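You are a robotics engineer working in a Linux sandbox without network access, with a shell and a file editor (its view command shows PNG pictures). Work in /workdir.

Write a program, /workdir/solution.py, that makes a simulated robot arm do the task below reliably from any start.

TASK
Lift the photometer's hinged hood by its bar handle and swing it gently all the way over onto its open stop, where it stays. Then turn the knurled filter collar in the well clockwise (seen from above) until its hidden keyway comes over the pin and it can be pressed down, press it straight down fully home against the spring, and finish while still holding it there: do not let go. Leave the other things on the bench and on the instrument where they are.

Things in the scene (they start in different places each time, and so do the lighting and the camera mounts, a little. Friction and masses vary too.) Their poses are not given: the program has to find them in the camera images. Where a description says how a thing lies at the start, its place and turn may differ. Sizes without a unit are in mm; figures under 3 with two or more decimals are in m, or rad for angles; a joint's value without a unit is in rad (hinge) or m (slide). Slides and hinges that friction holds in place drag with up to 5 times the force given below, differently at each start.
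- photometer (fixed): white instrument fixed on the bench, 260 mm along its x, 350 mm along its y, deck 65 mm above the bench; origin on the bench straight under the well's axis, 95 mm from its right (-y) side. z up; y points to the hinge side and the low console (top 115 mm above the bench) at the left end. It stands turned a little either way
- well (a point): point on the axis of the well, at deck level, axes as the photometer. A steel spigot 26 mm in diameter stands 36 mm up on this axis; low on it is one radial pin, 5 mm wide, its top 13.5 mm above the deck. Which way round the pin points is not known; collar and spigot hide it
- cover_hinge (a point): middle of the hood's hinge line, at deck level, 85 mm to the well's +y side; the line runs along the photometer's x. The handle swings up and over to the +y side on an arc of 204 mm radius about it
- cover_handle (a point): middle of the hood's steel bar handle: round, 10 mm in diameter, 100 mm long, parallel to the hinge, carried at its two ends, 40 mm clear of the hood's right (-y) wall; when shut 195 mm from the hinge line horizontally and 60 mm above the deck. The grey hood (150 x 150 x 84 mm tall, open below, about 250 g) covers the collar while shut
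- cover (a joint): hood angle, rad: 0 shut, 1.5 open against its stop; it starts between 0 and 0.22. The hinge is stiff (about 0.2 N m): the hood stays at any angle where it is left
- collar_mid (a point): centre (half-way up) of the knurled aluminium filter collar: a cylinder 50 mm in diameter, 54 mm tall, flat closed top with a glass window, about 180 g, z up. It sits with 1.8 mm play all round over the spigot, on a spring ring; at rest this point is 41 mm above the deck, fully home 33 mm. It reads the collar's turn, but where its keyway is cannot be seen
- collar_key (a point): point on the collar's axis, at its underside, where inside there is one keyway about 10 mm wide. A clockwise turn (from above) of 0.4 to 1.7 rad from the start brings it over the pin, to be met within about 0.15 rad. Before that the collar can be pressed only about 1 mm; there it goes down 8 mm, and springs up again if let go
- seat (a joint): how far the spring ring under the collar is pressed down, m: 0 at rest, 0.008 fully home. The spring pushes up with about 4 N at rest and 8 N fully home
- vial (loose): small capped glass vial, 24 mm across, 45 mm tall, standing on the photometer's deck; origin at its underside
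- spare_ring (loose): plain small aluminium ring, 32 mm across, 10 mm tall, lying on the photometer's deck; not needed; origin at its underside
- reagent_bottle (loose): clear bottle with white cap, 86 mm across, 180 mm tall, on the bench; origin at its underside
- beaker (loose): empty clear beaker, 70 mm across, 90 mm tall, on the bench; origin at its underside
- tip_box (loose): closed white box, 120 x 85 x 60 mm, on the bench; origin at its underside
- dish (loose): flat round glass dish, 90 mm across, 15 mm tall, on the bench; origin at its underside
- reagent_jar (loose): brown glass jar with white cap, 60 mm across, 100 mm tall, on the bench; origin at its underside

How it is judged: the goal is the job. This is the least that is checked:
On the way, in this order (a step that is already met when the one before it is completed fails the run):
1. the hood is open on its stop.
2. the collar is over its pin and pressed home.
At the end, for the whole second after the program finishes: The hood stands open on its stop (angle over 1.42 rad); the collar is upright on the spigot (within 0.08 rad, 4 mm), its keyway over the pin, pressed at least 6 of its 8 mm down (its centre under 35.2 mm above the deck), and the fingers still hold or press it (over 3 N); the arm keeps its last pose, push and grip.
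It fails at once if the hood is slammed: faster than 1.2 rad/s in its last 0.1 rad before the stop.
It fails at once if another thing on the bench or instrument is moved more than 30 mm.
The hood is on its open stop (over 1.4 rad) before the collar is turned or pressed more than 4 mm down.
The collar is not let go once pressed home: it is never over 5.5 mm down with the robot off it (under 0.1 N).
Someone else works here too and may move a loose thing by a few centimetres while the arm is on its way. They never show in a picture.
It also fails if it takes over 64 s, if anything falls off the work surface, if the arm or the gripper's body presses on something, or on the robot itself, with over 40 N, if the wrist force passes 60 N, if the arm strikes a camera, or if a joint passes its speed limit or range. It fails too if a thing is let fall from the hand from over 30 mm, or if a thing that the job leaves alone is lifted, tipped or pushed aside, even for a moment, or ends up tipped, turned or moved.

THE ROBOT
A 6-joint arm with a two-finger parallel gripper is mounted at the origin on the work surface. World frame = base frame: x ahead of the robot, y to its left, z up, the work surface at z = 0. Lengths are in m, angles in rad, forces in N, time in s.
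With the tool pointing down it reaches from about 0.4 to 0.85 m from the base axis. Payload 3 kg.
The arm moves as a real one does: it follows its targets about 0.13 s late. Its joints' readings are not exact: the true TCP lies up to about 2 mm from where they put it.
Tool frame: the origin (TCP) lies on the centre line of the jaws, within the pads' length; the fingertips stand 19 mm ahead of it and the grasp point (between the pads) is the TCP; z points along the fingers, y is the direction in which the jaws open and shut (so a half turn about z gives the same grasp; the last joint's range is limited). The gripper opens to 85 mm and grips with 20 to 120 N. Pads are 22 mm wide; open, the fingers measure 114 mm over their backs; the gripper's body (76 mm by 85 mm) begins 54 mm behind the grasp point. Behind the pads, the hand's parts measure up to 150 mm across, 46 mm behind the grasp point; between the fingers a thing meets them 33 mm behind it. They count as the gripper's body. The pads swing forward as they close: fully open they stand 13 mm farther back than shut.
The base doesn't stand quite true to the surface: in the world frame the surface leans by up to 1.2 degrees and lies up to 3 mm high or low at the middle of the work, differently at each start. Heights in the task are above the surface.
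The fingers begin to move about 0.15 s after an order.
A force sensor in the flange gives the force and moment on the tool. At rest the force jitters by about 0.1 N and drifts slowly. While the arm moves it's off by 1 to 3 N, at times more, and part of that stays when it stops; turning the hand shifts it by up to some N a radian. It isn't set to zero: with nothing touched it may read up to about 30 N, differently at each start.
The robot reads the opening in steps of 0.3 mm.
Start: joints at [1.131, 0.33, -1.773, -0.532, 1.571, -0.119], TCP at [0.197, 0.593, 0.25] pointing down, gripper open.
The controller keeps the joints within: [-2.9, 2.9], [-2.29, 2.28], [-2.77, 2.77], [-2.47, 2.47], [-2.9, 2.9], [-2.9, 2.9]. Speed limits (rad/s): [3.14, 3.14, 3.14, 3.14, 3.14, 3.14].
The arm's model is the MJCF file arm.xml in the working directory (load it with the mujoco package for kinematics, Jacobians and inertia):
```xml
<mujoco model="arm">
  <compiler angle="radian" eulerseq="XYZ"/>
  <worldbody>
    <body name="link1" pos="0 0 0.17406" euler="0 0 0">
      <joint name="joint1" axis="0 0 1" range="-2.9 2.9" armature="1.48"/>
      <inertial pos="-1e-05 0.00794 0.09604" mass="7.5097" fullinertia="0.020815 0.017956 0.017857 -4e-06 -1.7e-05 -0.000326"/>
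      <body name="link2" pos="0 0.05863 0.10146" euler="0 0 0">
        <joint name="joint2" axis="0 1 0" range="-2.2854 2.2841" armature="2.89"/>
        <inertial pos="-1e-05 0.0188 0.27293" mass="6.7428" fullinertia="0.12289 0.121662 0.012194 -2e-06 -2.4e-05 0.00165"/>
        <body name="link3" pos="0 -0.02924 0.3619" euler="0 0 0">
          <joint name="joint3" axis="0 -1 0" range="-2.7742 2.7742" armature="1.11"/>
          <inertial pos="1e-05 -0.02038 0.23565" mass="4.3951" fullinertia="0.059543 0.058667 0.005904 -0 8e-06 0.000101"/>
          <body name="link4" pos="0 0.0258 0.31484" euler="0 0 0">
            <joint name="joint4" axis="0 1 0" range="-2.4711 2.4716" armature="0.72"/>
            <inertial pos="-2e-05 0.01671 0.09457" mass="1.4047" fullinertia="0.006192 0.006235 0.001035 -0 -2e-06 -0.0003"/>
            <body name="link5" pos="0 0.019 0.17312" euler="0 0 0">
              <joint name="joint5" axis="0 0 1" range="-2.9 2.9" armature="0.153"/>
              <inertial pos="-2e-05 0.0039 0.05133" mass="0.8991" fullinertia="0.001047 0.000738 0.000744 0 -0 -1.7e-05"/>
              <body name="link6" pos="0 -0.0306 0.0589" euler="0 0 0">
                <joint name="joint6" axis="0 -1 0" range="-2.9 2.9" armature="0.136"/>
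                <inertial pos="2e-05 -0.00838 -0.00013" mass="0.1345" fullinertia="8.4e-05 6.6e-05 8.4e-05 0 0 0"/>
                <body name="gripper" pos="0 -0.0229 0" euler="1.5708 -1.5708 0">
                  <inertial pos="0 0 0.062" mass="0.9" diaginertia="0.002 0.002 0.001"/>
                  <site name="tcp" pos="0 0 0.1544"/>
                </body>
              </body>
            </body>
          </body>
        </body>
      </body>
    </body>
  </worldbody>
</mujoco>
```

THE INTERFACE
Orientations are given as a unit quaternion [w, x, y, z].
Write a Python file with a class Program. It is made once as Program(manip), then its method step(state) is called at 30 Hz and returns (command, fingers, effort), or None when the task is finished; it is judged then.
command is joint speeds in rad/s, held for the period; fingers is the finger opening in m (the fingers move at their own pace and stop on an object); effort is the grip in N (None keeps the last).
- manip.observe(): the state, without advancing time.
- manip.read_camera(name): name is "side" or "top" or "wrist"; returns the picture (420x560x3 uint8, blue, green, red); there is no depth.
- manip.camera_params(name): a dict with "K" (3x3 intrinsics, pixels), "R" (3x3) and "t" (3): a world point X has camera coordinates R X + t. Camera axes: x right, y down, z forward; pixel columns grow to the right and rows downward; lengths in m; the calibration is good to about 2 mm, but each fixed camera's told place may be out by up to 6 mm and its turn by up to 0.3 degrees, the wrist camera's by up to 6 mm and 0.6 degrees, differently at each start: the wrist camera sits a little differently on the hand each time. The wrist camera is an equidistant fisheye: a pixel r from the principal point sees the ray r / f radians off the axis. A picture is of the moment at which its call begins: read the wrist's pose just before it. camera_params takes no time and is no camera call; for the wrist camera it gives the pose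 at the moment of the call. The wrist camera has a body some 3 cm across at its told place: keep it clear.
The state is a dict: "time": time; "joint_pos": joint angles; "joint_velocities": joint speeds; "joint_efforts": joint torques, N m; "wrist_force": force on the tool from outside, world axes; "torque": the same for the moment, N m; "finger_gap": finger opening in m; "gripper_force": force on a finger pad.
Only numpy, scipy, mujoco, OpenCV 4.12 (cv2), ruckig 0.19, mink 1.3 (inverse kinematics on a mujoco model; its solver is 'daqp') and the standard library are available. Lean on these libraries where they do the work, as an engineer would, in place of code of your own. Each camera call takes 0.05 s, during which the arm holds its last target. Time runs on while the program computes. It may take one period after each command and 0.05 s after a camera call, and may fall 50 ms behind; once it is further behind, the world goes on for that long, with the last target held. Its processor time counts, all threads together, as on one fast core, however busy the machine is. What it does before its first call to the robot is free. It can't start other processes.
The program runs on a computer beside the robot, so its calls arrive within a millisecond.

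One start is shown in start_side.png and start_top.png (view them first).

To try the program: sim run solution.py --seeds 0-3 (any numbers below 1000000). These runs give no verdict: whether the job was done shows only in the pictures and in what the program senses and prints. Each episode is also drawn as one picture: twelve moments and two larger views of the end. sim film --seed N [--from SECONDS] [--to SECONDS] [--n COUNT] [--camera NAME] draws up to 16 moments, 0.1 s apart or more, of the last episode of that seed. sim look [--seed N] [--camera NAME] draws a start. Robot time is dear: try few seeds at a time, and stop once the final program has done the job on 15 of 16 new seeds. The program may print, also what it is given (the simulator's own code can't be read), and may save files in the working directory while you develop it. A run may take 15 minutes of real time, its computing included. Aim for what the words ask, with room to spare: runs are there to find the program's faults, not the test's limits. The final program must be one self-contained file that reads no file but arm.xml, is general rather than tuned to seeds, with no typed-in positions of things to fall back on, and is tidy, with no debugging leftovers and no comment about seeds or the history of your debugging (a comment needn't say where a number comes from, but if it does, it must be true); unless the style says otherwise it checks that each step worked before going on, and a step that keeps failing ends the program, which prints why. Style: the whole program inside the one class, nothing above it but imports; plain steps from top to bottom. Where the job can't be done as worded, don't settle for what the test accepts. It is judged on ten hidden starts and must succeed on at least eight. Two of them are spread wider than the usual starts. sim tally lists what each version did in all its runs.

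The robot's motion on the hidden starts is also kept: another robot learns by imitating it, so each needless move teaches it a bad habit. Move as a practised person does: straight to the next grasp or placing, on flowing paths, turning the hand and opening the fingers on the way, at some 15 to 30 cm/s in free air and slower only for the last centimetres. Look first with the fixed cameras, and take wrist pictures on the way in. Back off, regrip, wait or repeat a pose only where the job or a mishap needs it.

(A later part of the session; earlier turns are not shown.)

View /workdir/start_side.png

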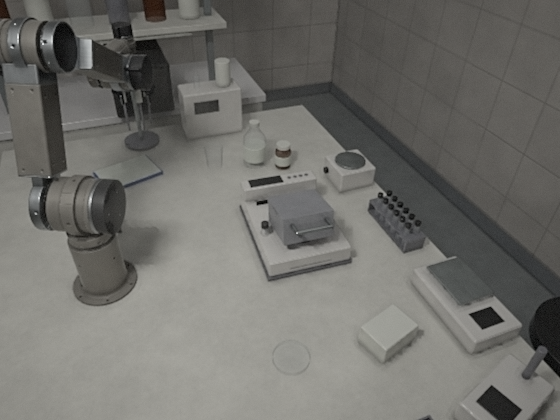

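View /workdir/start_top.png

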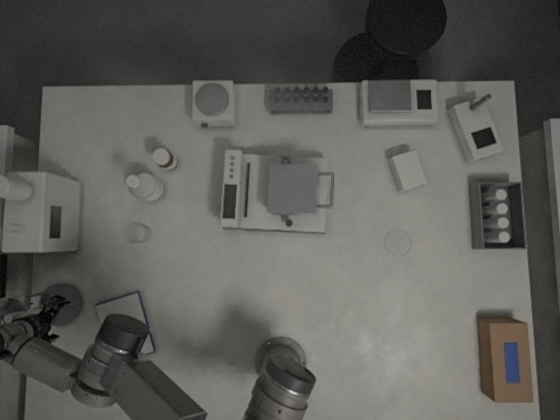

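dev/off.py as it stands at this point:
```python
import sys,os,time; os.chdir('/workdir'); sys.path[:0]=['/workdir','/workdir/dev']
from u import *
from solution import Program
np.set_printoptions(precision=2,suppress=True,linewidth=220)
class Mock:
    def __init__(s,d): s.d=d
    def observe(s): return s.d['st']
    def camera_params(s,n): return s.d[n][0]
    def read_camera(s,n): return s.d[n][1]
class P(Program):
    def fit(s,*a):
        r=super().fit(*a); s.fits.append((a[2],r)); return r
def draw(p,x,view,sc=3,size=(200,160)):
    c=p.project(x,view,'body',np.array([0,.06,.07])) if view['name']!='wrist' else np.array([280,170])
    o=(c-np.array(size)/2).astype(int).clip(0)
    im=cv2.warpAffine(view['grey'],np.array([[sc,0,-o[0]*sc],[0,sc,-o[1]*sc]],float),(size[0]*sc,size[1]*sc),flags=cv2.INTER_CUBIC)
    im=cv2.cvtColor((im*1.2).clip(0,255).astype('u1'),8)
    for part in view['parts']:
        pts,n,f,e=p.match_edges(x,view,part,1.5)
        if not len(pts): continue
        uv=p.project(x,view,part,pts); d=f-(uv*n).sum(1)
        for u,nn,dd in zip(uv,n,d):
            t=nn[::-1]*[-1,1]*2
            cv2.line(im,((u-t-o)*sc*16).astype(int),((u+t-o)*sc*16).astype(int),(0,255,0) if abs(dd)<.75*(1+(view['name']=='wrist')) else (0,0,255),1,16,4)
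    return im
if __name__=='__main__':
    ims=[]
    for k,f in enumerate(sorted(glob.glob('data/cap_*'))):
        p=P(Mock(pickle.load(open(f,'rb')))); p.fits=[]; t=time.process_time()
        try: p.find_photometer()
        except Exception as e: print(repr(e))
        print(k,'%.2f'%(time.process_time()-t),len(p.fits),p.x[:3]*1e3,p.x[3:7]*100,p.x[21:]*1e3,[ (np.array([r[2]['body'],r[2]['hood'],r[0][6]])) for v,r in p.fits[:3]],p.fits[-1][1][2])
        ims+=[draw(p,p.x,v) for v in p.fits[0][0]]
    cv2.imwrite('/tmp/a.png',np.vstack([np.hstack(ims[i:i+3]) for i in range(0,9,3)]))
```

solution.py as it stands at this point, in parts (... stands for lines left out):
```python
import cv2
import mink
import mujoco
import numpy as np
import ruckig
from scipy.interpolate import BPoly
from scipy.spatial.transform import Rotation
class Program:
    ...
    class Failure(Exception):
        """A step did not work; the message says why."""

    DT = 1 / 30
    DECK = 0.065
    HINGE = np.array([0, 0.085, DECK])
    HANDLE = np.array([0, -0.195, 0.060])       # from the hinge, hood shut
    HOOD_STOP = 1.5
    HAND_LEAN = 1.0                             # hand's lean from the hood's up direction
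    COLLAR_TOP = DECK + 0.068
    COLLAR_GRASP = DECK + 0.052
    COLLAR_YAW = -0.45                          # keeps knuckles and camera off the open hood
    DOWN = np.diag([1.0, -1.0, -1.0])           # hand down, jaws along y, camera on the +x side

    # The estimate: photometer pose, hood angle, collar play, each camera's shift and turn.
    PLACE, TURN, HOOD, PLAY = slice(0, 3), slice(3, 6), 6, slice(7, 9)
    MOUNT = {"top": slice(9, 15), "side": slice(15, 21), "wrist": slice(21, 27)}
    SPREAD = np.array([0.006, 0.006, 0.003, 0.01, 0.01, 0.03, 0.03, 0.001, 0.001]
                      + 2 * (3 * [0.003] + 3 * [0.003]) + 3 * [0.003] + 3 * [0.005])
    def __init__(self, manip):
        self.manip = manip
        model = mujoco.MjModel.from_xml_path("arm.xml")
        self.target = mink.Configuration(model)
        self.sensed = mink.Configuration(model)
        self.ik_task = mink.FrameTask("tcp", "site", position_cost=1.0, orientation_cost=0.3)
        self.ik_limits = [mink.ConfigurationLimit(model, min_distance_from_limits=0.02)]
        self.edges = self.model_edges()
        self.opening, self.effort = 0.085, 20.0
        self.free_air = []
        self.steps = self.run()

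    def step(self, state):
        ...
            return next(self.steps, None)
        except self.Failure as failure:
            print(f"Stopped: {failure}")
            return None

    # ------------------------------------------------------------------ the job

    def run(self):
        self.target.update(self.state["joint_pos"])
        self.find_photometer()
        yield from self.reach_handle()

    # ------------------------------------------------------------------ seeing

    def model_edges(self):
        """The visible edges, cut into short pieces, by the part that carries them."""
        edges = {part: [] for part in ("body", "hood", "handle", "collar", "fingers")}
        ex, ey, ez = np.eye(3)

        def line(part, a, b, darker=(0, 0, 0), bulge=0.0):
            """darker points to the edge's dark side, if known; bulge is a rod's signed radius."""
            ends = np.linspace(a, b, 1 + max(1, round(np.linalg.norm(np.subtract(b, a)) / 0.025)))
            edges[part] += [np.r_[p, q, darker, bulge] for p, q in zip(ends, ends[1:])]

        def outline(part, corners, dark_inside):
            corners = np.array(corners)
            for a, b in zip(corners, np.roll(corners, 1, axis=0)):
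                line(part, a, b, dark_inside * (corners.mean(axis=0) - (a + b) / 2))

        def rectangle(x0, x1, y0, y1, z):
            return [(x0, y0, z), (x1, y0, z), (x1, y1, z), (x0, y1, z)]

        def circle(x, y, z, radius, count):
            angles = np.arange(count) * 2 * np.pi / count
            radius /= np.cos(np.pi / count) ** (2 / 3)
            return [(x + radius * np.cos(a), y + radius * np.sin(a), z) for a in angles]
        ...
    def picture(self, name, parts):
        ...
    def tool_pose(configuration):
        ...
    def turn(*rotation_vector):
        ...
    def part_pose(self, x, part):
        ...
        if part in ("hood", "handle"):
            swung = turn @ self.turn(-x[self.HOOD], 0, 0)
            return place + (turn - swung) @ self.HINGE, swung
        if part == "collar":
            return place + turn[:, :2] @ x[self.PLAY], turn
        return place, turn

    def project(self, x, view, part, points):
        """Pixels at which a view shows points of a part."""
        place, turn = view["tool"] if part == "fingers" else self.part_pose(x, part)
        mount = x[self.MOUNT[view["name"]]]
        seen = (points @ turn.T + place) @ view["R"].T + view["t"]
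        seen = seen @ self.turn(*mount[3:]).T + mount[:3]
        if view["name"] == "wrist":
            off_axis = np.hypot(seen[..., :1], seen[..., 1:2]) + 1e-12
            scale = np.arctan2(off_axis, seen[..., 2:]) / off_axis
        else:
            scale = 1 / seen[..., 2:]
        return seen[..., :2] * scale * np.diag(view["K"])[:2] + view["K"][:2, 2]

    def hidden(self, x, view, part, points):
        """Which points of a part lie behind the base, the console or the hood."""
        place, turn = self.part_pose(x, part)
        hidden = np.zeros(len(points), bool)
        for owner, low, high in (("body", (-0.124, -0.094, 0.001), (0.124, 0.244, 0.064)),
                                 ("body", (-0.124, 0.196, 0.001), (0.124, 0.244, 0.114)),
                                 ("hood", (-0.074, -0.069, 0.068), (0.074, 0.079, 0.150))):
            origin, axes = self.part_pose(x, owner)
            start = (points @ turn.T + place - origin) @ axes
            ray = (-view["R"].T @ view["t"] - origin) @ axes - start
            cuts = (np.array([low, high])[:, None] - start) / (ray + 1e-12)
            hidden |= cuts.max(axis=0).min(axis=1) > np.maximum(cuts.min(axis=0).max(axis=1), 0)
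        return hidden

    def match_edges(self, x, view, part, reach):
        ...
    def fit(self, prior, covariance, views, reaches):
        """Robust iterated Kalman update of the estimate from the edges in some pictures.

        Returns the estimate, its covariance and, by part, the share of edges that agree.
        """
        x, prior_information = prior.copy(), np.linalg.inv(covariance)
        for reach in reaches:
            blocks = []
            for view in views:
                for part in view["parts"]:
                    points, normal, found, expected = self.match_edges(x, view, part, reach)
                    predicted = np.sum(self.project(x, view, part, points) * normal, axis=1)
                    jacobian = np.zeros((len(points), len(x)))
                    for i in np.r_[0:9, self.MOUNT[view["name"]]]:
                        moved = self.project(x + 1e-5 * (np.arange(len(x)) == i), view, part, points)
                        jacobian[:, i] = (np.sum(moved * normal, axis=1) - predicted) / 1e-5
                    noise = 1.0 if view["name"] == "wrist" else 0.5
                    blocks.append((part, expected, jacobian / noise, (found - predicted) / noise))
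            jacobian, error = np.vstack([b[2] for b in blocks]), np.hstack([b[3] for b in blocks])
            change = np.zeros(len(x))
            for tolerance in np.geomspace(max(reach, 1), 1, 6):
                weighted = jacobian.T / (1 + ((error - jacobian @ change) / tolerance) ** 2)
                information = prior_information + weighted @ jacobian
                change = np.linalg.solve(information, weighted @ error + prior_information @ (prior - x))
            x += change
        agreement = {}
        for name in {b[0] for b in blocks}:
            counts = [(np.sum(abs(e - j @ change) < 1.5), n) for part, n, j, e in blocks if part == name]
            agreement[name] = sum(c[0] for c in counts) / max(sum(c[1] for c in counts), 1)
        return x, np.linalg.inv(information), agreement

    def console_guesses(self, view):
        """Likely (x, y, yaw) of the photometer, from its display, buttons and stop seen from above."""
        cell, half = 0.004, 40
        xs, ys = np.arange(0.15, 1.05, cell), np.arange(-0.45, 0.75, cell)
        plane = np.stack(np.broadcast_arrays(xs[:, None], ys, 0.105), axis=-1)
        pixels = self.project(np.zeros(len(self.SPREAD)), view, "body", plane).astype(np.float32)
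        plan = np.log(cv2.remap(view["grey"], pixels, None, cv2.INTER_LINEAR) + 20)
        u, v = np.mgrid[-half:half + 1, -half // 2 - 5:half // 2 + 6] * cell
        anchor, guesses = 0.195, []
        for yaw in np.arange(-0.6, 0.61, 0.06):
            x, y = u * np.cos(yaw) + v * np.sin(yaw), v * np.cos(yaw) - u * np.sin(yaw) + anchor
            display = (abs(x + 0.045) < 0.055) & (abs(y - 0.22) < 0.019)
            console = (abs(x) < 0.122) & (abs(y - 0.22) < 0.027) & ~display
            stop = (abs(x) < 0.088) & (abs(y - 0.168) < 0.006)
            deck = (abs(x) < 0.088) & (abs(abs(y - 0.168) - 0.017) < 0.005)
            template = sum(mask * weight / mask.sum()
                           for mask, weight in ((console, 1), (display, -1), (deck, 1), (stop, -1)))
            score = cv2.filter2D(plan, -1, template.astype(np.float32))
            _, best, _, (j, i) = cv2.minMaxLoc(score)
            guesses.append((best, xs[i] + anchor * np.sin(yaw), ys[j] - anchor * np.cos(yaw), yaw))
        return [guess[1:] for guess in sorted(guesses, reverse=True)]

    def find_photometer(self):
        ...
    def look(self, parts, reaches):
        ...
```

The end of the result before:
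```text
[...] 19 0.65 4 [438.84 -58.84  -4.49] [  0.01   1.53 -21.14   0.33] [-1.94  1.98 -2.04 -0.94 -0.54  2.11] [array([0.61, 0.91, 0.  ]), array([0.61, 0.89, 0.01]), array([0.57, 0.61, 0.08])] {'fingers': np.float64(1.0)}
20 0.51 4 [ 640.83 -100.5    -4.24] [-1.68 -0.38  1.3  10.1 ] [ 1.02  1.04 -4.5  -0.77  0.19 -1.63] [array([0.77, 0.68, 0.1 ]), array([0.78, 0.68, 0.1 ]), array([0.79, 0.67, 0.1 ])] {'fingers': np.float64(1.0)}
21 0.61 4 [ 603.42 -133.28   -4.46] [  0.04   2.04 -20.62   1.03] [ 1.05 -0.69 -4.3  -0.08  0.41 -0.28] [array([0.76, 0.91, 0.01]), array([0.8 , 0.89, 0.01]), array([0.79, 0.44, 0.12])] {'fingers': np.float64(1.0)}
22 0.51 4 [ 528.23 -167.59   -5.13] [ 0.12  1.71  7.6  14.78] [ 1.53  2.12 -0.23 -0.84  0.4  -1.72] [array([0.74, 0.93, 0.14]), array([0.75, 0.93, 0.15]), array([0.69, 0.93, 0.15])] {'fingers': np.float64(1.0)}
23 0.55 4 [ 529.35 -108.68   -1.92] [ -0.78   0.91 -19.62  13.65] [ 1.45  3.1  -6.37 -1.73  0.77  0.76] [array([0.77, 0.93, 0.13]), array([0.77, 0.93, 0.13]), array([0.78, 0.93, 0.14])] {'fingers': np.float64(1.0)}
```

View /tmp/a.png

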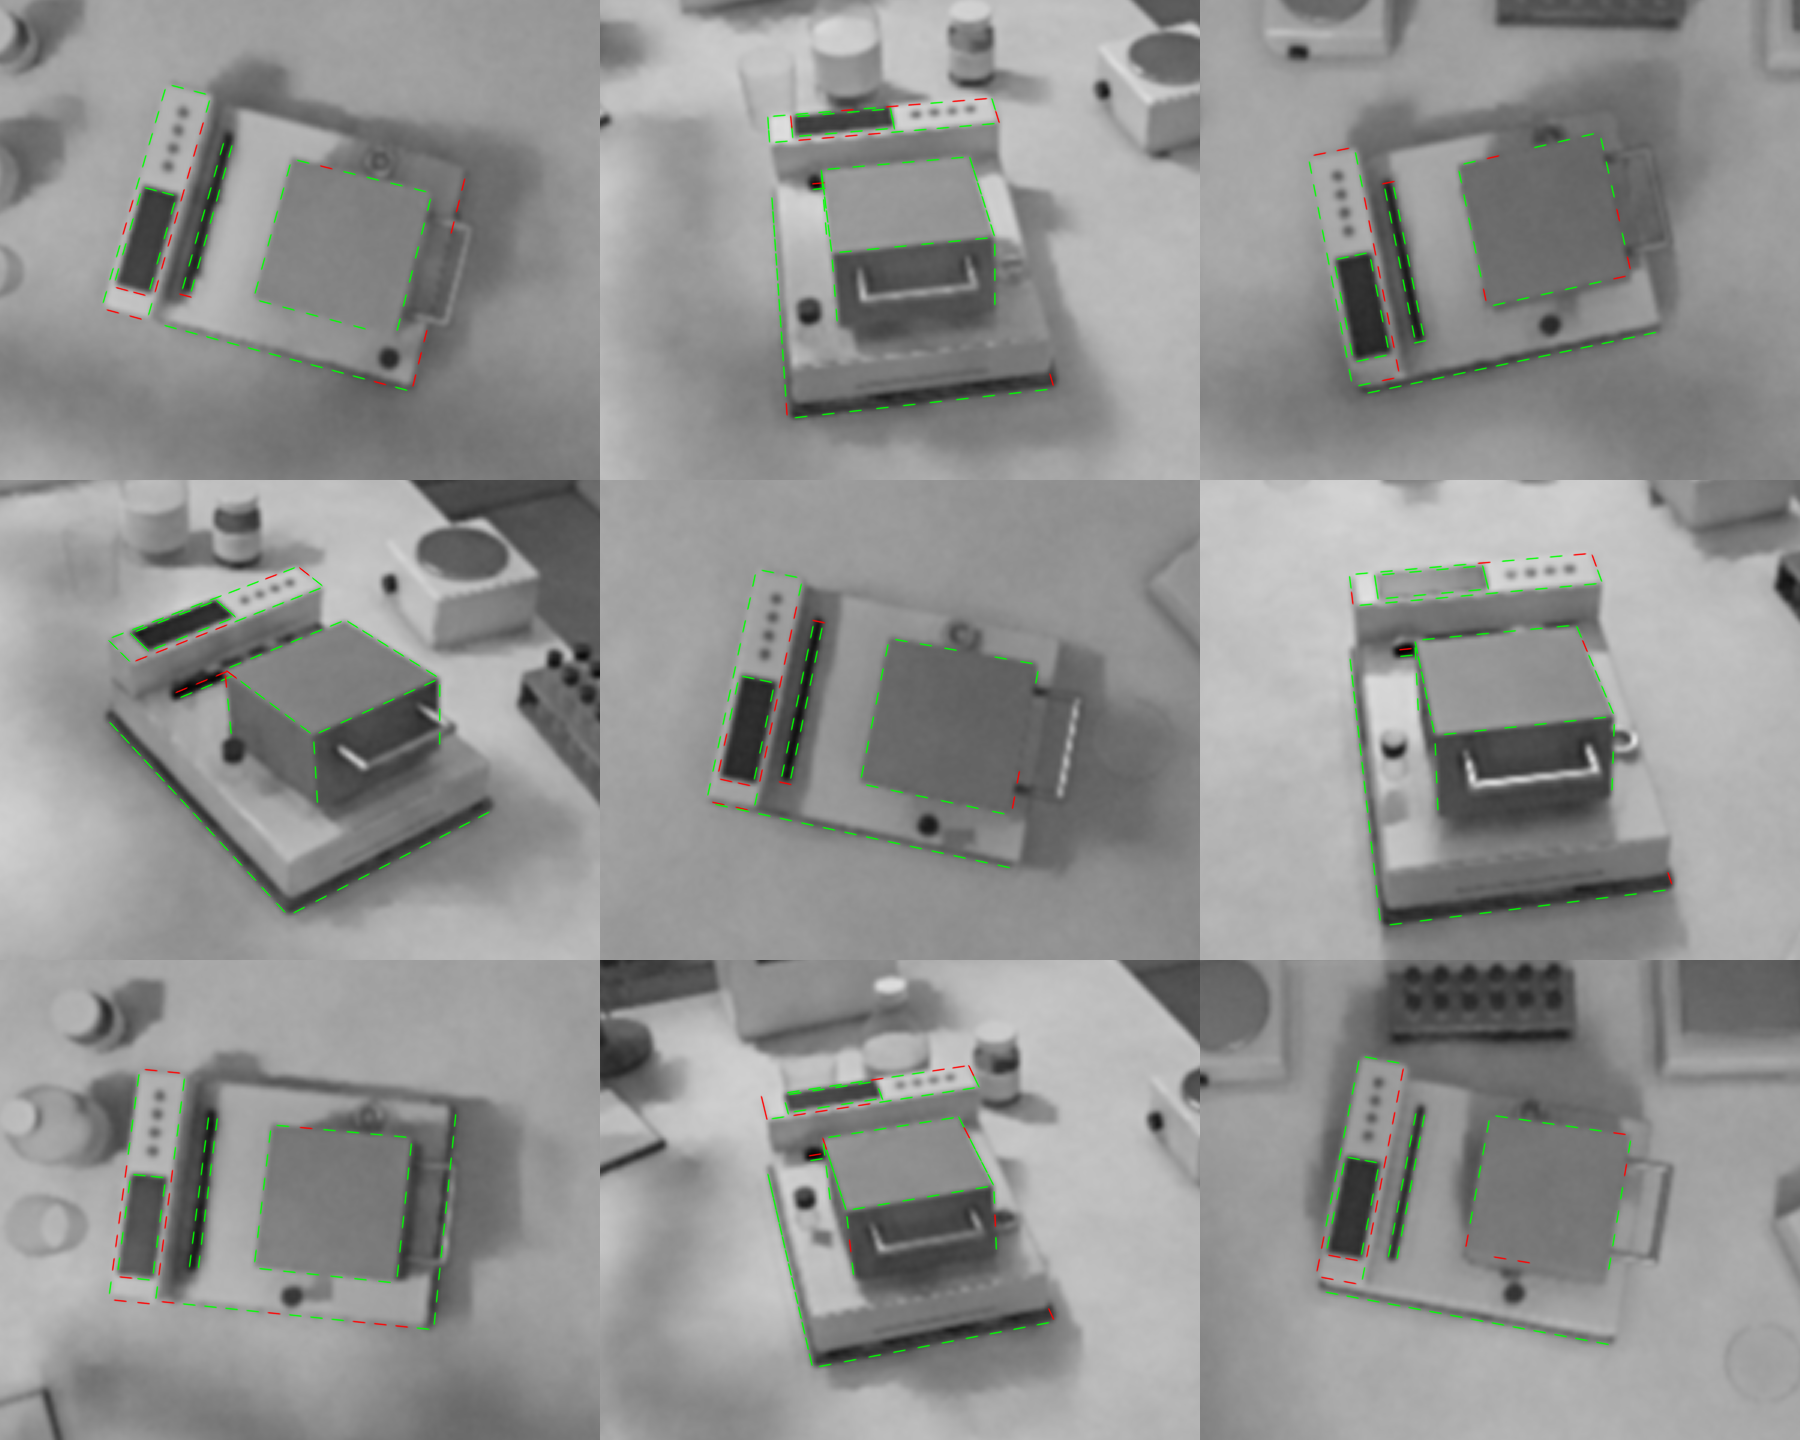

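```bash
cd /workdir; python - <<'E'
s=open('solution.py').read()
a=s.index('    def run(self):'); b=s.index('    # ------------------------------------------------------------------ seeing')
new='''    def run(self):
        self.target.update(self.state["joint_pos"])
        self.find_photometer()
        yield from self.reach_handle()
        yield from self.grip("handle", 0.010, 25)
        yield from self.swing_hood()
        yield from self.reach_collar()
        yield from self.grip("collar", 0.050, 50)
        yield from self.seat_collar()
        print("Done: the hood is on its stop and the collar is held pressed home.")

    def reach_handle(self):
        """One curve from the start, over the bench and in along the fingers onto the bar."""
        hand = self.turn(self.HAND_LEAN, 0, 0) @ self.DOWN
        bar, back = self.HINGE + self.HANDLE, -hand[:, 2]
        start = self.in_part("hood", self.tool_pose(self.target)[0] + [0, 0, 0.08])
        above = bar + 0.16 * back + [-0.06, 0, 0.10]
        self.opening = 0.034
        for left in self.glide("hood", [0.6 * start + 0.4 * above, above, bar + 0.09 * back, bar], hand, 0.06):
            ...

    # ------------------------------------------------------------------ moving and feeling

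'''
new=new[:new.index('        for left in self.glide')]+'''        yield from self.glide("hood", [0.6 * start + 0.4 * above, above, bar + 0.09 * back, bar], hand,
                              looks=dict.fromkeys((0.36, 0.14), ("body", "hood", "handle")))

    def grip(self, name, width, effort):
        """Close the fingers, letting the thing centre the hand, and check that it is held."""
        self.zero_force()
        place, hand = self.tool_pose(self.target)
        self.opening, self.effort = 0.0, effort
        held = 0
        for _ in range(60):
            place += hand[:, 1] * self.give(self.force() @ hand[:, 1])
            yield self.command(place, hand)
            held = held + 1 if self.state["gripper_force"] > 0.3 * effort else 0
            if held == 4:
                break
        if held < 4 or abs(self.state["finger_gap"] - width) > 0.005:
            raise self.Failure(f"the fingers closed to {1000 * self.state['finger_gap']:.0f} mm, not on the {name}")

    def swing_hood(self):
        """Carry the handle round the hinge, hand turning with it, and creep until the stop is felt."""
        origin, axes = self.part_pose(self.x, "body")
        hinge, axis = origin + axes @ self.HINGE, -axes[:, 0]
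        place, hand = self.tool_pose(self.target)
        arm, start, creep = place - hinge, self.x[self.HOOD], 0.06
        fast = list(self.timing(self.HOOD_STOP - 0.025 - start, 0.85, 1.6, creep))
        for swung in fast + list(fast[-1] + np.arange(creep * self.DT, 0.11, creep * self.DT)):
            turn = self.turn(*axis * swung)
            ahead = np.cross(axis, turn @ arm) / np.linalg.norm(arm)
            force = self.force()
            resistance = -force @ ahead
            if resistance > (9 if start + swung > 1.4 else 25):
                break
            arm += turn.T @ self.give(force + resistance * ahead)
            yield self.command(hinge + turn @ arm, turn @ hand)
        else:
            raise self.Failure("the hood's stop was not felt")
        if start + swung < 1.43 or self.state["finger_gap"] < 0.005:
            raise self.Failure(f"the hood stuck or slipped at {start + swung:.2f} rad")
        self.x[self.HOOD] = self.aim[self.HOOD] = self.HOOD_STOP

    def reach_collar(self):
        """Let go of the bar, then one curve off it, over the hood's rim and down round the collar."""
        place, hand = self.tool_pose(self.target)
        self.opening, self.effort = 0.034, 20
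        for _ in range(30):
            if self.state["finger_gap"] > 0.016:
                break
            yield self.command(place, hand)
        else:
            raise self.Failure("the fingers did not let go of the handle")
        off_bar = self.in_part("collar", place - 0.075 * hand[:, 2])
        grasp = np.array([0, 0, self.COLLAR_GRASP])
        route = [off_bar, off_bar + [0, -0.07, 0.03], grasp + [-0.01, -0.03, 0.24], grasp + [0, -0.03, 0.11],
                 grasp + [0, 0, 0.06], grasp]
        yield from self.glide("collar", route, self.turn(0, 0, self.COLLAR_YAW) @ self.DOWN,
                              looks={0.11: ("body", "collar")}, opening=(0.25, 0.070))

    def seat_collar(self):
        """Turn the collar clockwise, pressed lightly on the pin, until it sinks; then press it home."""
        place, hand = self.tool_pose(self.target)
        up = -hand[:, 2]
        for i in range(60):
            force = self.force()
            place += self.give(force - up * (force @ up)) - up * 0.002 * self.DT * (force @ up < 12)
            yield self.command(place, hand)
        for i in range(150):
            force = self.force()
            place += self.give(force - 12 * up)
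            hand = self.turn(*(-up * 0.4 * self.DT)) @ hand
            yield self.command(place, hand)
            if force @ up < 7:
                break
        for i in range(120):
            force = self.force()
            place += self.give(force - up * (force @ up)) - up * 0.004 * self.DT * (force @ up < 16)
            yield self.command(place, hand)

    # ------------------------------------------------------------------ moving and feeling

    def command(self, place, hand):
        """The command that brings the arm's target to a world pose in one period."""
        before = self.target.q
        self.ik_task.set_target(mink.SE3.from_rotation_and_translation(mink.SO3.from_matrix(hand), place))
        for _ in range(2):
            speeds = mink.solve_ik(self.target, [self.ik_task], self.DT, "daqp", damping=1e-6, limits=self.ik_limits)
            self.target.integrate_inplace(speeds, self.DT)
        speeds = (self.target.q - before) / self.DT
        if np.linalg.norm(self.tool_pose(self.target)[0] - place) > 0.005 or abs(speeds).max() > 2.8:
            raise self.Failure("the arm cannot follow the path within its joints' limits")
        return speeds, self.opening, self.effort

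    def timing(self, distance, speed, acceleration, end_speed=0.0):
        """Distance covered after each period of a jerk-limited move from rest."""
        move, path = ruckig.InputParameter(1), ruckig.Trajectory(1)
        move.current_position, move.target_position, move.target_velocity = [0.0], [distance], [end_speed]
        move.max_velocity, move.max_acceleration, move.max_jerk = [speed], [acceleration], [5 * acceleration]
        ruckig.Ruckig(1).calculate(move, path)
        return [path.at_time(t)[0][0] for t in np.arange(self.DT, path.duration + self.DT, self.DT)]

    def in_part(self, part, point):
        """A world point in a part's coordinates."""
        origin, axes = self.part_pose(self.x, part)
        return (point - origin) @ axes

    def glide(self, part, route, hand, looks, opening=None):
        """Follow a Bezier curve through free air to a pose; route and hand are in a part's coordinates.

        looks maps the distance still to go to the parts sought in a wrist picture taken there;
        the curve bends smoothly to what is seen. opening is (distance to go, new finger opening).
        """
        self.aim = self.x.copy()
        start, start_hand = self.tool_pose(self.target)
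        curve = BPoly(np.array([self.in_part(part, start), *route])[:, None], [0, 1])(np.linspace(0, 1, 400))
        along = np.r_[0, np.cumsum(np.linalg.norm(np.diff(curve, axis=0), axis=1))]
        length, looks = along[-1], dict(looks)
        for gone in self.timing(length, 0.3, 0.55) + 4 * [length]:
            if looks and length - gone < max(looks):
                self.look(looks.pop(max(looks)), (5, 2.5, 1.5))
            if opening and length - gone < opening[0]:
                self.opening = opening[1]
            self.aim += 0.2 * (self.x - self.aim)
            origin, axes = self.part_pose(self.aim, part)
            point = [np.interp(gone, along, coordinate) for coordinate in curve.T]
            share = np.clip((gone - 0.02) / (length - 0.07), 0, 1)
            to_turn = Rotation.from_matrix(axes @ hand @ start_hand.T).as_rotvec()
            yield self.command(origin + axes @ point, self.turn(*to_turn * share ** 2 * (3 - 2 * share)) @ start_hand)
            self.free_air.append((self.tool_pose(self.sensed)[1], self.state["wrist_force"]))

    def zero_force(self):
        """Fit the sensor's offset, one part turning with the hand and one fixed, to the free-air readings."""
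        hands, forces = (np.array(column) for column in zip(*self.free_air))
        self.turning_offset = np.linalg.lstsq((hands - hands.mean(axis=0)).reshape(-1, 3),
                                              (forces - forces.mean(axis=0)).ravel(), rcond=0.05)[0]
        self.fixed_offset = np.mean(forces[-5:] - hands[-5:] @ self.turning_offset, axis=0)

    def force(self):
        """The contact force on the hand, world axes."""
        return self.state["wrist_force"] - self.fixed_offset - self.tool_pose(self.sensed)[1] @ self.turning_offset

    def give(self, force):
        """How far the hand yields to a force in one period."""
        return np.clip(0.0003 * force, -0.01, 0.01) * self.DT

'''
s=s[:a]+new+s[b:]
s=s.replace('HAND_LEAN = 1.0 ','HAND_LEAN = 0.9 ')
s=s.replace("        self.manip = manip\n","        self.manip = manip\n        cv2.setNumThreads(1)\n")
open('solution.py','w').write(s)
E
cat > dev/tail.py <<'E'

import pickle, time, inspect
Base=Program
class Program(Base):
    def __init__(s,m):
        s.L=[]; s.V=[]; s.t0=time.time(); Base.__init__(s,m)
    def fit(s,prior,cov,views,reaches):
        t=time.process_time(); r=Base.fit(s,prior,cov,views,reaches); 
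        s.V.append(dict(t=s.state['time'],prior=prior.copy(),views=views,x=r[0].copy(),ag=r[2],cpu=time.process_time()-t)); return r
    def step(s,st):
        r=Base.step(s,st)
        g=s.steps; names=[]
        while g is not None and getattr(g,'gi_frame',None) is not None: names.append(g.gi_code.co_name); g=g.gi_yieldfrom
        s.L.append(dict(st=st,ph='/'.join(names[1:]),tgt=s.tool_pose(s.target),act=s.tool_pose(s.sensed),q=s.target.q,x=s.x.copy() if hasattr(s,'x') else None,F=s.force() if hasattr(s,'fixed_offset') else np.zeros(3)))
        if r is None:
            pickle.dump((s.L,s.V),open(f'data/run_{s.t0:.1f}.pkl','wb')); print(f'log run_{s.t0:.1f}')
        return r
E
cat > dev/go.sh <<'E'
cd /workdir; cat solution.py dev/tail.py > dev/logged.py; sim run dev/logged.py --seeds $1
E
cat > dev/dry.py <<'E'
# kinematic dry run: clearance of a crude hand model from the hood
from off import *
def hand_pts(gap):
    g=gap/2; f=0.019-0.013*(gap/0.085)**2; w=0.063+0.012*gap/0.085; P=[]
    for s in(-1,1):
        for x in(-.011,.011):
            P+=[(x,s*g,f),(x,s*(g+.009),f),(x,s*(g+.0145),f-.02),(x,s*(g+.0145),-.025),(x,s*w,-.046),(x,s*w,-.07),(x*3.4,s*.043,-.054),(x*3.4,s*.043,-.15)]
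    P+=[(.065+a,b,-.125+c) for a in(-.018,.018) for b in(-.018,.018) for c in(-.018,.018)]
    P=np.array(P); return np.vstack([P,(P[:-1]+P[1:])[:7]/2])
def dbox(P,lo,hi): return np.linalg.norm(np.maximum(0,np.maximum(np.array(lo)-P,P-np.array(hi))),axis=1).min()
def clear(p,x,pl,R,gap):
    W=hand_pts(gap)@R.T+pl; o,a=p.part_pose(x,'hood'); H=(W-o)@a; o,a=p.part_pose(x,'body'); B=(W-o)@a
    return dbox(H,(-.075,-.07,.067),(.075,.08,.151)),dbox(H,(-.055,-.115,.12),(.055,-.105,.13)),np.min(np.hypot(np.maximum(0,np.hypot(B[:,0],B[:,1])-.025),np.maximum(0,B[:,2]-.133))),W[:,2].min()
if __name__=='__main__':
  d=pickle.load(open(sorted(glob.glob('data/cap_*'))[0],'rb'))
  for k,(X,Y,yaw,th) in enumerate([(.54,-.04,0,.1),(.40,-.2,-.35,0),(.40,.15,.35,.22),(.68,.15,-.35,.22),(.68,-.2,.35,0),(.4,-.2,.35,0),(.4,.15,-.35,0),(.68,-.2,-.35,0.22)]):
    p=Program(Mock(d)); p.state=d['st']; p.target.update(d['st']['joint_pos']); p.x=np.zeros(27); p.x[[0,1,5,6]]=X,Y,yaw,th
    p.look=lambda *a,**k:True
    Q=[];V=[]; print(X,Y,yaw,th)
    def go(g,name):
        C=[]
        for i,c in enumerate(g):
            Q.append(p.target.q);V.append(c[0]); pl,R=p.tool_pose(p.target); C.append(clear(p,p.x,pl,R,p.opening))
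            if k==0 and i%5==0: print('   ',p.in_part('body',pl)*1e3,np.array(C[-1])*1e3)
        print(' ',name,len(C)/30,np.min(C,0)*1e3)
    try:
        go(p.reach_handle(),'handle')
        pl,R=p.tool_pose(p.target); o,a=p.part_pose(p.x,'body'); h=o+a@p.HINGE
        for sw in p.timing(1.5-th,.85,1.6): T=p.turn(*-a[:,0]*sw); V.append(p.command(h+T@(pl-h),T@R)[0]); Q.append(p.target.q)
        p.x[6]=1.5; go(p.reach_collar(),'collar')
    except Exception as e: print(repr(e))
    print('  q',np.min(Q,0),np.max(Q,0),'v',np.abs(V).max(0),'q6 end',Q[-1][5]+1.9)
E
python dev/dry.py; python - <<'E'
import sys; sys.path.insert(0,'/workdir/dev')
from off import *
import cProfile,pstats
p=Program(Mock(pickle.load(open(sorted(glob.glob('data/cap_*'))[0],'rb'))))
cProfile.run('p.find_photometer()','/tmp/prof'); pstats.Stats('/tmp/prof').sort_stats('tottime').print_stats(10)
E
```

```text
0.54 -0.04 0 0.1
    [-343.02  632.92  249.76] [570.77 745.37 659.47 232.83]
    [-341.89  629.57  250.66] [567.63 742.1  656.28 233.72]
    [-336.68  614.1   254.67] [553.19 727.03 641.63 237.74]
    [-326.7   584.48  261.88] [525.32 698.03 613.35 244.87]
    [-312.37  542.12  271.18] [484.17 655.99 572.12 253.75]
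    [-296.54  495.6   280.19] [438.4  609.26 526.11 261.95]
    [-280.5   448.91  288.05] [392.46 560.53 479.66 268.7 ]
    [-264.24  402.11  294.8 ] [347.22 510.53 433.52 274.12]
    [-247.72  355.26  300.45] [303.8  460.54 388.46 278.29]
    [-230.93  308.38  304.98] [263.64 411.13 345.44 281.28]
    [-213.8   261.53  308.33] [228.69 362.89 305.5  283.12]
    [-196.31  214.74  310.4 ] [201.48 316.46 269.86 283.82]
    [-178.38  168.07  311.08] [174.53 272.52 236.75 283.28]
    [-159.94  121.6   310.15] [150.77 231.86 210.68 281.38]
    [-140.88   75.47  307.34] [135.45 194.66 187.63 277.82]
    [-121.07   29.86  302.18] [119.71 162.27 163.61 272.17]
    [-100.28  -14.85  293.97] [102.95 138.7  146.64 263.67]
    [-78.23 -57.92 281.49] [ 85.92 108.91 136.38 251.05]
    [-54.53 -97.46 262.35] [ 79.03  82.74 132.12 231.89]
    [ -29.31 -127.47  231.94] [ 78.7   58.11 127.47 201.49]
    [  -9.05 -132.37  191.24] [ 52.42  30.23 100.93 160.8 ]
    [  -1.47 -118.22  161.76] [ 27.45   9.61  72.8  131.32]
    [  -0.06 -106.42  147.57] [ 14.29  15.14  56.2  117.13]
    [  -0.   -103.08  144.21] [ 10.64  18.77  51.91 113.77]
    [   0.   -103.04  144.17] [ 10.58  18.82  51.85 113.73]
  handle 4.066666666666666 [ 10.58   8.74  51.85 113.73]
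    [ -0.   131.07 263.77] [ 10.6   18.81 151.24 235.12]
    [ -0.   133.06 266.83] [ 13.5   15.9  154.89 238.18]
    [ -0.03 139.95 282.09] [ 28.24   8.05 171.42 253.44]
    [ -0.53 132.54 311.71] [ 58.46  16.95 191.9  283.26]
    [ -1.96  90.5  326.46] [ 76.92  36.36 184.63 299.  ]
    [ -3.01  42.85 313.6 ] [ 68.02  47.38 165.24 288.35]
    [ -2.92   8.03 278.49] [ 47.17  54.58 128.81 259.3 ]
    [ -1.84  -7.31 231.27] [ 36.93  58.41  85.37 217.69]
    [ -0.64  -7.24 183.15] [ 15.41  63.04  40.01 172.72]
    [ -0.09  -2.35 146.35] [  8.19  71.94   9.88 136.16]
    [ -0.    -0.19 124.57] [  7.58  71.19  11.5  114.38]
    [ -0.    -0.   117.32] [  7.9   70.74  11.69 107.14]
    [ -0.  -0. 117.] [  7.92  70.74  11.69 106.82]
  collar 2.1 [  7.54   8.05   9.88 106.82]
  q [-0.68 -0.46 -2.29 -1.08  0.99 -0.88] [ 1.13  0.46 -1.64  0.24  2.2   0.31] v [1.01 0.79 0.6  1.06 0.91 0.67] q6 end 2.1386117884050506
0.4 -0.2 -0.35 0
  handle 4.4 [10.58  8.95 56.36 94.12]
  collar 2.1 [  7.54   8.05   9.88 106.82]
  q [-1.2  -1.01 -2.51 -1.23  0.99 -1.19] [ 1.13  0.37 -1.77  0.54  2.17  0.34] v [1.61 1.11 0.78 1.34 0.92 1.06] q6 end 2.0696847713774296
0.4 0.15 0.35 0.22
  handle 3.3333333333333335 [ 10.58   8.78  52.07 136.6 ]
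  collar 2.1 [  7.54   8.05   9.88 106.82]
  q [-0.34 -0.42 -2.57 -1.26  1.02 -0.82] [ 1.13  0.33 -1.77  0.21  2.1   0.48] v [0.99 0.94 0.77 1.47 0.89 0.84] q6 end 2.1842167740615435
0.68 0.15 -0.35 0.22
  handle 3.6333333333333333 [ 10.58   9.    52.07 136.6 ]
Failure("the arm cannot follow the path within its joints' limits")
  q [-0.27 -0.19 -2.18 -1.13  1.17 -0.24] [ 1.13  1.05 -0.29  0.6   2.25  0.78] v [0.81 1.33 2.75 1.83 0.86 0.49] q6 end 2.6832592820786103
0.68 -0.2 0.35 0
Failure("the arm cannot follow the path within its joints' limits")
  q [-0.57 -0.22 -2.18 -0.54  1.57 -1.19] [ 1.13  0.84 -0.58  0.87  1.99 -0.12] v [0.81 1.4  2.43 1.29 0.27 0.55] q6 end 0.7138433018087247
0.4 -0.2 0.35 0
  handle 4.466666666666667 [10.58  8.68 56.36 94.12]
Failure("the arm cannot follow the path within its joints' limits")
  q [-0.89 -0.56 -2.75 -1.19  1.06 -1.36] [ 1.13  0.72 -1.04  0.73  1.9  -0.12] v [1.08 0.88 1.01 1.   0.77 0.79] q6 end 1.338104157783623
0.4 0.15 -0.35 0
Failure("the arm cannot follow the path within its joints' limits")
  q [-0.72 -1.03 -2.75 -0.61  1.57 -0.62] [ 1.13  0.33 -1.77  0.29  2.41 -0.12] v [1.58 1.69 0.84 2.77 0.72 0.83] q6 end 1.4177583562744527
0.68 -0.2 -0.35 0.22
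  handle 4.566666666666666 [ 10.58   8.73  52.07 136.6 ]
  collar 2.1 [  7.54   8.05   9.88 106.82]
  q [-0.74 -0.43 -2.27 -0.76  1.   -0.64] [ 1.13  0.74 -1.02  0.09  2.2   0.41] v [0.92 0.77 0.82 1.04 0.89 0.53] q6 end 2.309083472654623
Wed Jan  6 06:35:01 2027    /tmp/prof

         45836 function calls in 0.687 seconds

   Ordered by: internal time
   List reduced from 155 to 10 due to restriction <10>

   ncalls  tottime  percall  cumtime  percall filename:lineno(function)
       21    0.213    0.010    0.213    0.010 {filter2D}
      937    0.117    0.000    0.219    0.000 /workdir/solution.py:295(project)
     2574    0.054    0.000    0.054    0.000 {Rodrigues}
       52    0.046    0.001    0.172    0.003 /workdir/solution.py:322(match_edges)
        4    0.041    0.010    0.429    0.107 /workdir/solution.py:361(fit)
     1109    0.029    0.000    0.074    0.000 /workdir/solution.py:285(part_pose)
     2058    0.024    0.000    0.024    0.000 {method 'reduce' of 'numpy.ufunc' objects}
       48    0.015    0.000    0.036    0.001 /workdir/solution.py:308(hidden)
     2880    0.011    0.000    0.011    0.000 {built-in method numpy.array}
       53    0.008    0.000    0.008    0.000 {remap}
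```

```bash
cd /workdir; python - <<'E'
s=open('solution.py').read()
def rep(a,b):
    global s
    assert s.count(a)==1,a
    s=s.replace(a,b)
a=s.index('    def project('); b=s.index('    def hidden(')
s=s[:a]+'''    def in_camera(self, x, view, part, points):
        """Points of a part in a view's camera coordinates."""
        place, turn = view["tool"] if part == "fingers" else self.part_pose(x, part)
        mount = x[self.MOUNT[view["name"]]]
        return ((points @ turn.T + place) @ view["R"].T + view["t"]) @ self.turn(*mount[3:]).T + mount[:3]

    @staticmethod
    def pixels(view, seen):
        """Pixels of points given in camera coordinates."""
        if view["name"] == "wrist":
            off_axis = np.hypot(seen[..., :1], seen[..., 1:2]) + 1e-12
            scale = np.arctan2(off_axis, seen[..., 2:]) / off_axis
        else:
            scale = 1 / seen[..., 2:]
        return seen[..., :2] * scale * np.diag(view["K"])[:2] + view["K"][:2, 2]

    def project(self, x, view, part, points):
        return self.pixels(view, self.in_camera(x, view, part, points))

    def linearise(self, x, view, part, points, normal):
        """Where points show along their image normals, and the Jacobian of that in the estimate."""
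        seen = self.in_camera(x, view, part, points)
        across = np.sum(self.pixels(view, seen + 1e-6 * np.eye(4, 3)[:, None]) * normal, axis=2)
        gradient = (across[:3] - across[3]).T / 1e-6
        jacobian = np.zeros((len(points), len(x)))
        jacobian[:, self.MOUNT[view["name"]]] = np.c_[gradient, np.cross(seen, gradient)]
        if part != "fingers":
            (place, turn), gradient = self.part_pose(x, part), gradient @ view["R"]
            jacobian[:, self.PLACE] = gradient
            jacobian[:, self.TURN] = np.cross(points @ turn.T + place - x[self.PLACE], gradient)
            if part in ("hood", "handle"):
                jacobian[:, self.HOOD] = -np.cross(points - self.HINGE, gradient @ turn)[:, 0]
            if part == "collar":
                jacobian[:, self.PLAY] = gradient @ turn[:, :2]
        return across[3], jacobian

'''+s[b:]
a=s.index('                    predicted = np.sum(self.project'); b=s.index('                    noise = 1.0')
s=s[:a]+'                    predicted, jacobian = self.linearise(x, view, part, points, normal)\n'+s[b:]
rep('cell, half = 0.004, 40','cell = 0.005')
rep('np.mgrid[-half:half + 1, -half // 2 - 5:half // 2 + 6] * cell','np.mgrid[-28:29, -22:23] * cell')
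rep('np.arange(0.15, 1.05, cell), np.arange(-0.45, 0.75, cell)','np.arange(0.2, 0.95, cell), np.arange(-0.3, 0.6, cell)')
rep('''        hand = self.turn(self.HAND_LEAN, 0, 0) @ self.DOWN
''','''        # Pitching the hand about the jaws' axis keeps the elbow clear of its limits, near or far.
        pitch = np.clip(2.5 * (np.hypot(*self.x[:2]) - 0.54), -0.45, 0.45)
        hand = self.turn(self.HAND_LEAN, 0, 0) @ self.DOWN @ self.turn(0, pitch, 0)
''')
rep('''self.turn(0, 0, self.COLLAR_YAW) @ self.DOWN''','self.turn(0, 0, yaw) @ self.DOWN')
rep('''        off_bar = self.in''','''        # Turned clockwise the knuckles keep off the hood, as far as the last joint's range allows.
        yaw = max(-0.6, np.arctan2(self.x[1], self.x[0]) - self.x[self.TURN][2] + self.FULL_TURN - 2.85)
        off_bar = self.in''')
rep('    COLLAR_YAW = -0.45                          # keeps knuckles and camera off the open hood\n','    FULL_TURN = 1.95                            # the keyway lies within this turn\n')
open('solution.py','w').write(s)
s=open('dev/dry.py').read()
rep("[(.54,-.04,0,.1),(.40,-.2,-.35,0),(.40,.15,.35,.22),(.68,.15,-.35,.22),(.68,-.2,.35,0),(.4,-.2,.35,0),(.4,.15,-.35,0),(.68,-.2,-.35,0.22)]","[(.54,-.04,0,.1)]+[(a,b,c,0 if c*b<0 else .22) for a in (.39,.54,.69) for b in (-.22,.16) for c in (-.35,.35)]")
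rep("if k==0 and","if 0 and")
open('dev/dry.py','w').write(s)
E
python dev/dry.py; python dev/off.py | cut -c1-120
```

```text
0.54 -0.04 0 0.1
  handle 4.066666666666666 [ 10.55   8.74  51.8  113.7 ]
  collar 2.1 [ 10.57   8.03   9.94 106.82]
  q [-0.68 -0.46 -2.29 -1.08  0.99 -0.87] [ 1.13  0.46 -1.64  0.23  2.2   0.39] v [1.01 0.79 0.6  1.12 0.91 0.67] q6 end 2.288611771467523
0.39 -0.22 -0.35 0.22
  handle 4.366666666666666 [  8.97   8.32  49.59 135.  ]
  collar 2.1 [  8.98   7.11   9.86 106.82]
  q [-1.05 -0.8  -2.51 -1.23  1.05 -0.95] [ 1.13  0.33 -1.63  0.51  1.92  0.39] v [1.29 0.88 0.97 1.65 0.86 0.91] q6 end 2.1699362492983116
0.39 -0.22 0.35 0
  handle 4.5 [ 8.97  8.39 54.26 92.83]
  collar 2.1 [  8.98   7.11   9.86 106.82]
  q [-0.83 -0.47 -2.62 -1.23  0.93 -1.33] [ 1.13  0.84 -0.8   0.88  1.83 -0.12] v [1.03 0.91 1.12 1.15 0.98 0.74] q6 end 1.4699362248859762
0.39 0.16 -0.35 0
  handle 3.3 [ 8.65  8.31 53.85 92.58]
  collar 2.1 [  4.25   7.     9.78 106.82]
  q [-0.61 -0.7  -2.59 -1.27  1.42 -0.68] [ 1.13  0.44 -1.14  0.64  2.34  0.98] v [1.34 1.38 2.15 2.37 0.67 1.05] q6 end 2.6230796812159243
0.39 0.16 0.35 0.22
  handle 3.2666666666666666 [  8.65   8.52  49.1  134.68]
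  collar 2.1 [  8.66   7.     9.83 106.82]
  q [-0.22 -0.23 -2.59 -1.27  1.16 -0.8 ] [ 1.13  0.33 -1.61  0.43  1.95  0.58] v [0.87 0.97 1.4  2.02 0.73 0.94] q6 end 2.362396471818579
0.54 -0.22 -0.35 0.22
  handle 4.466666666666667 [  9.73   8.65  50.78 135.76]
  collar 2.1 [  9.75   7.52   9.93 106.82]
  q [-0.94 -0.75 -2.4  -1.01  0.96 -0.79] [ 1.13  0.51 -1.77  0.1   2.21  0.44] v [1.17 0.83 0.65 0.9  0.94 0.55] q6 end 2.335540297359155
0.54 -0.22 0.35 0
  handle 4.666666666666667 [ 9.73  8.53 55.27 93.44]
  collar 2.1 [  9.75   7.52   9.93 106.82]
  q [-0.8  -0.43 -2.48 -1.57  1.11 -1.3 ] [ 1.13  1.13 -0.28  1.    2.03 -0.12] v [0.96 1.33 1.98 1.3  0.77 0.67] q6 end 1.6355403172642609
0.54 0.16 -0.35 0
  handle 3.433333333333333 [10.11  8.9  55.75 93.74]
  collar 2.1 [  4.71   7.75   9.87 106.82]
  q [-0.49 -0.55 -2.6  -1.71  1.13 -0.27] [ 1.13  0.69 -0.98  0.41  2.47  0.91] v [1.15 1.84 1.82 2.06 0.92 0.52] q6 end 2.6678844017502765
0.54 0.16 0.35 0.22
  handle 3.533333333333333 [ 10.11   8.81  51.35 136.13]
  collar 2.1 [ 10.12   7.75   9.94 106.82]
  q [-0.26 -0.21 -2.13 -1.04  0.98 -0.72] [ 1.13  0.48 -1.74  0.04  2.17  0.41] v [0.84 0.71 0.46 1.   0.93 0.6 ] q6 end 2.3059399189700187
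0.69 -0.22 -0.35 0.22
  handle 4.6 [  8.16   7.84  48.33 134.19]
  collar 2.1 [  8.17   5.39   9.76 106.82]
  q [-0.81 -0.6  -2.5  -1.31  0.91 -0.57] [ 1.13  0.83 -1.47 -0.51  2.34  0.54] v [1.03 0.95 0.68 0.97 1.02 0.71] q6 end 2.438724951279327
0.69 -0.22 0.35 0
Failure("the arm cannot follow the path within its joints' limits")
  q [-0.77 -0.36 -2.34 -0.57  1.57 -1.21] [ 1.13  1.07 -0.41  0.76  2.33 -0.12] v [0.93 1.55 2.58 1.07 0.37 0.58] q6 end 0.704432790995906
0.69 0.16 -0.35 0
  handle 3.6 [ 8.22  8.1  53.28 92.24]
  collar 2.1 [  5.34   5.74   9.7  106.82]
  q [-0.32 -0.19 -2.69 -2.28  0.86 -0.22] [ 1.13  1.2  -0.93 -0.02  2.36  0.8 ] v [0.94 1.32 1.09 1.47 1.1  0.66] q6 end 2.6950614554941437
0.69 0.16 0.35 0.22
  handle 3.8 [  8.22   8.06  48.43 134.26]
  collar 2.1 [  8.23   5.76   9.77 106.82]
  q [-0.27 -0.13 -2.17 -1.29  0.97 -0.54] [ 1.13  0.75 -1.54 -0.51  2.35  0.37] v [0.79 0.87 0.61 1.22 0.99 0.74] q6 end 2.2729185686623516
0 0.29 4 [451.87 -11.13  -0.99] [  0.07   2.8  -24.4   10.81] [ 2.34  4.01 -3.04 -1.81  0.64 -2.32] [array([0.7 , 0.96, 
1 0.32 4 [601.31 -32.42  -6.18] [-0.4   1.85 22.09 12.74] [-3.02  2.99 -2.64 -1.37 -1.69 -1.87] [array([0.84, 0.86, 0.13
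2 0.28 4 [ 458.4  -178.81   -1.64] [ -0.21   0.29 -20.55  16.8 ] [ 1.73  4.36 -0.66 -1.74  1.02  1.28] [array([0.79, 0.4
3 0.29 4 [447.8  121.24  -2.39] [  0.53   1.01 -10.71   8.57] [ 2.13 -3.88 -1.07  1.43  0.97  0.38] [array([0.72, 0.91, 
4 0.29 4 [ 632.   -149.45   -4.81] [ -1.03   1.74 -20.94  13.14] [ 0.73 -1.65  1.56  0.76  0.02 -2.38] [array([0.78, 0.7
5 0.22 4 [ 592.98 -121.89   -5.3 ] [-0.82 -1.14  3.74 16.27] [ 1.    1.   -4.77 -0.78  0.18 -1.54] [array([0.87, 0.84, 0
6 0.23 4 [482.38  -8.27   0.04] [-1.15  2.04 -6.49  4.8 ] [ 2.36  1.96 -6.18 -1.26  0.74 -2.01] [array([0.74, 0.81, 0.05
7 0.25 4 [512.16  -4.33  -4.26] [-1.36  1.94 14.05 18.66] [-1.    2.24 -3.35 -1.15 -0.18  1.81] [array([0.71, 0.74, 0.17
8 0.21 4 [558.13  35.61   0.62] [ -0.19   0.05 -13.77   4.05] [-0.75  1.15 -3.68 -0.76 -0.68 -1.92] [array([0.76, 0.93, 
9 0.30 4 [ 595.79 -135.5    -5.05] [-0.68  0.74 13.54  7.22] [ 2.96  1.03 -3.35 -0.68  1.25 -0.49] [array([0.77, 0.81, 0
10 0.31 4 [545.14 -66.42  -2.68] [ -0.3    2.33 -17.54  16.52] [-2.74  3.    0.78 -1.1  -1.49 -1.65] [array([0.8 , 0.81,
11 0.31 4 [568.36  60.93  -1.73] [ -0.77  -0.16 -15.72  10.14] [ 0.42 -0.17 -6.31 -0.45  0.13 -0.11] [array([0.72, 0.84,
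12 0.30 4 [ 554.32 -146.75   -5.35] [ -0.58   0.58 -23.08  -0.32] [ 2.38  4.41  0.48 -1.68  1.1   0.19] [array([ 0.76,  
13 0.31 4 [516.78  36.59   1.13] [ -0.71   1.75 -12.1   12.69] [ 3.7   1.4  -4.54 -0.92  1.78  0.69] [array([0.76, 0.75,
14 0.30 4 [611.68 -18.96  -4.5 ] [-0.56  0.07 18.28  3.06] [ 2.07  3.15 -2.44 -1.43  0.74 -1.15] [array([0.66, 0.98, 0.0
15 0.31 4 [516.34 104.49  -1.35] [  0.39   2.43 -22.79   7.27] [-4.22  0.73 -5.72 -0.75 -2.08 -0.51] [array([0.68, 0.79,
16 0.31 4 [524.91 -82.    -3.45] [-0.31  0.38 -6.87 12.13] [-0.12 -1.61 -6.49  0.09  0.1   1.41] [array([0.8 , 0.91, 0.1
17 0.32 4 [ 518.98 -162.29   -3.69] [-0.79  0.92 -7.64  6.84] [-0.09  4.28 -4.27 -2.02 -0.06  0.02] [array([0.76, 0.84, 
18 0.28 4 [ 425.73 -112.78   -4.58] [ -0.71   0.76 -20.7    0.86] [ 1.61  4.84 -5.21 -2.3   0.93  1.18] [array([0.69, 0.
19 0.28 4 [438.34 -58.7   -4.58] [  0.12   1.57 -21.14   0.39] [-1.94  1.98 -2.06 -0.95 -0.53  2.12] [array([0.63, 0.89,
20 0.29 4 [ 640.99 -100.58   -4.14] [-1.68 -0.5   1.29 10.1 ] [ 1.01  1.05 -4.47 -0.76  0.17 -1.62] [array([0.77, 0.68, 
21 0.30 4 [ 603.15 -132.72   -4.41] [  0.14   2.03 -20.6    1.12] [ 1.04 -0.69 -4.28 -0.07  0.41 -0.26] [array([0.76, 0.
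22 0.27 4 [ 528.17 -167.88   -5.14] [ 0.07  1.73  7.59 14.74] [ 1.52  2.12 -0.26 -0.84  0.4  -1.73] [array([0.73, 0.93, 
23 0.30 4 [ 527.87 -108.82   -1.32] [ -1.31   0.99 -19.63  12.8 ] [ 1.45  3.1  -6.38 -1.73  0.77  0.8 ] [array([0.77, 0.
```

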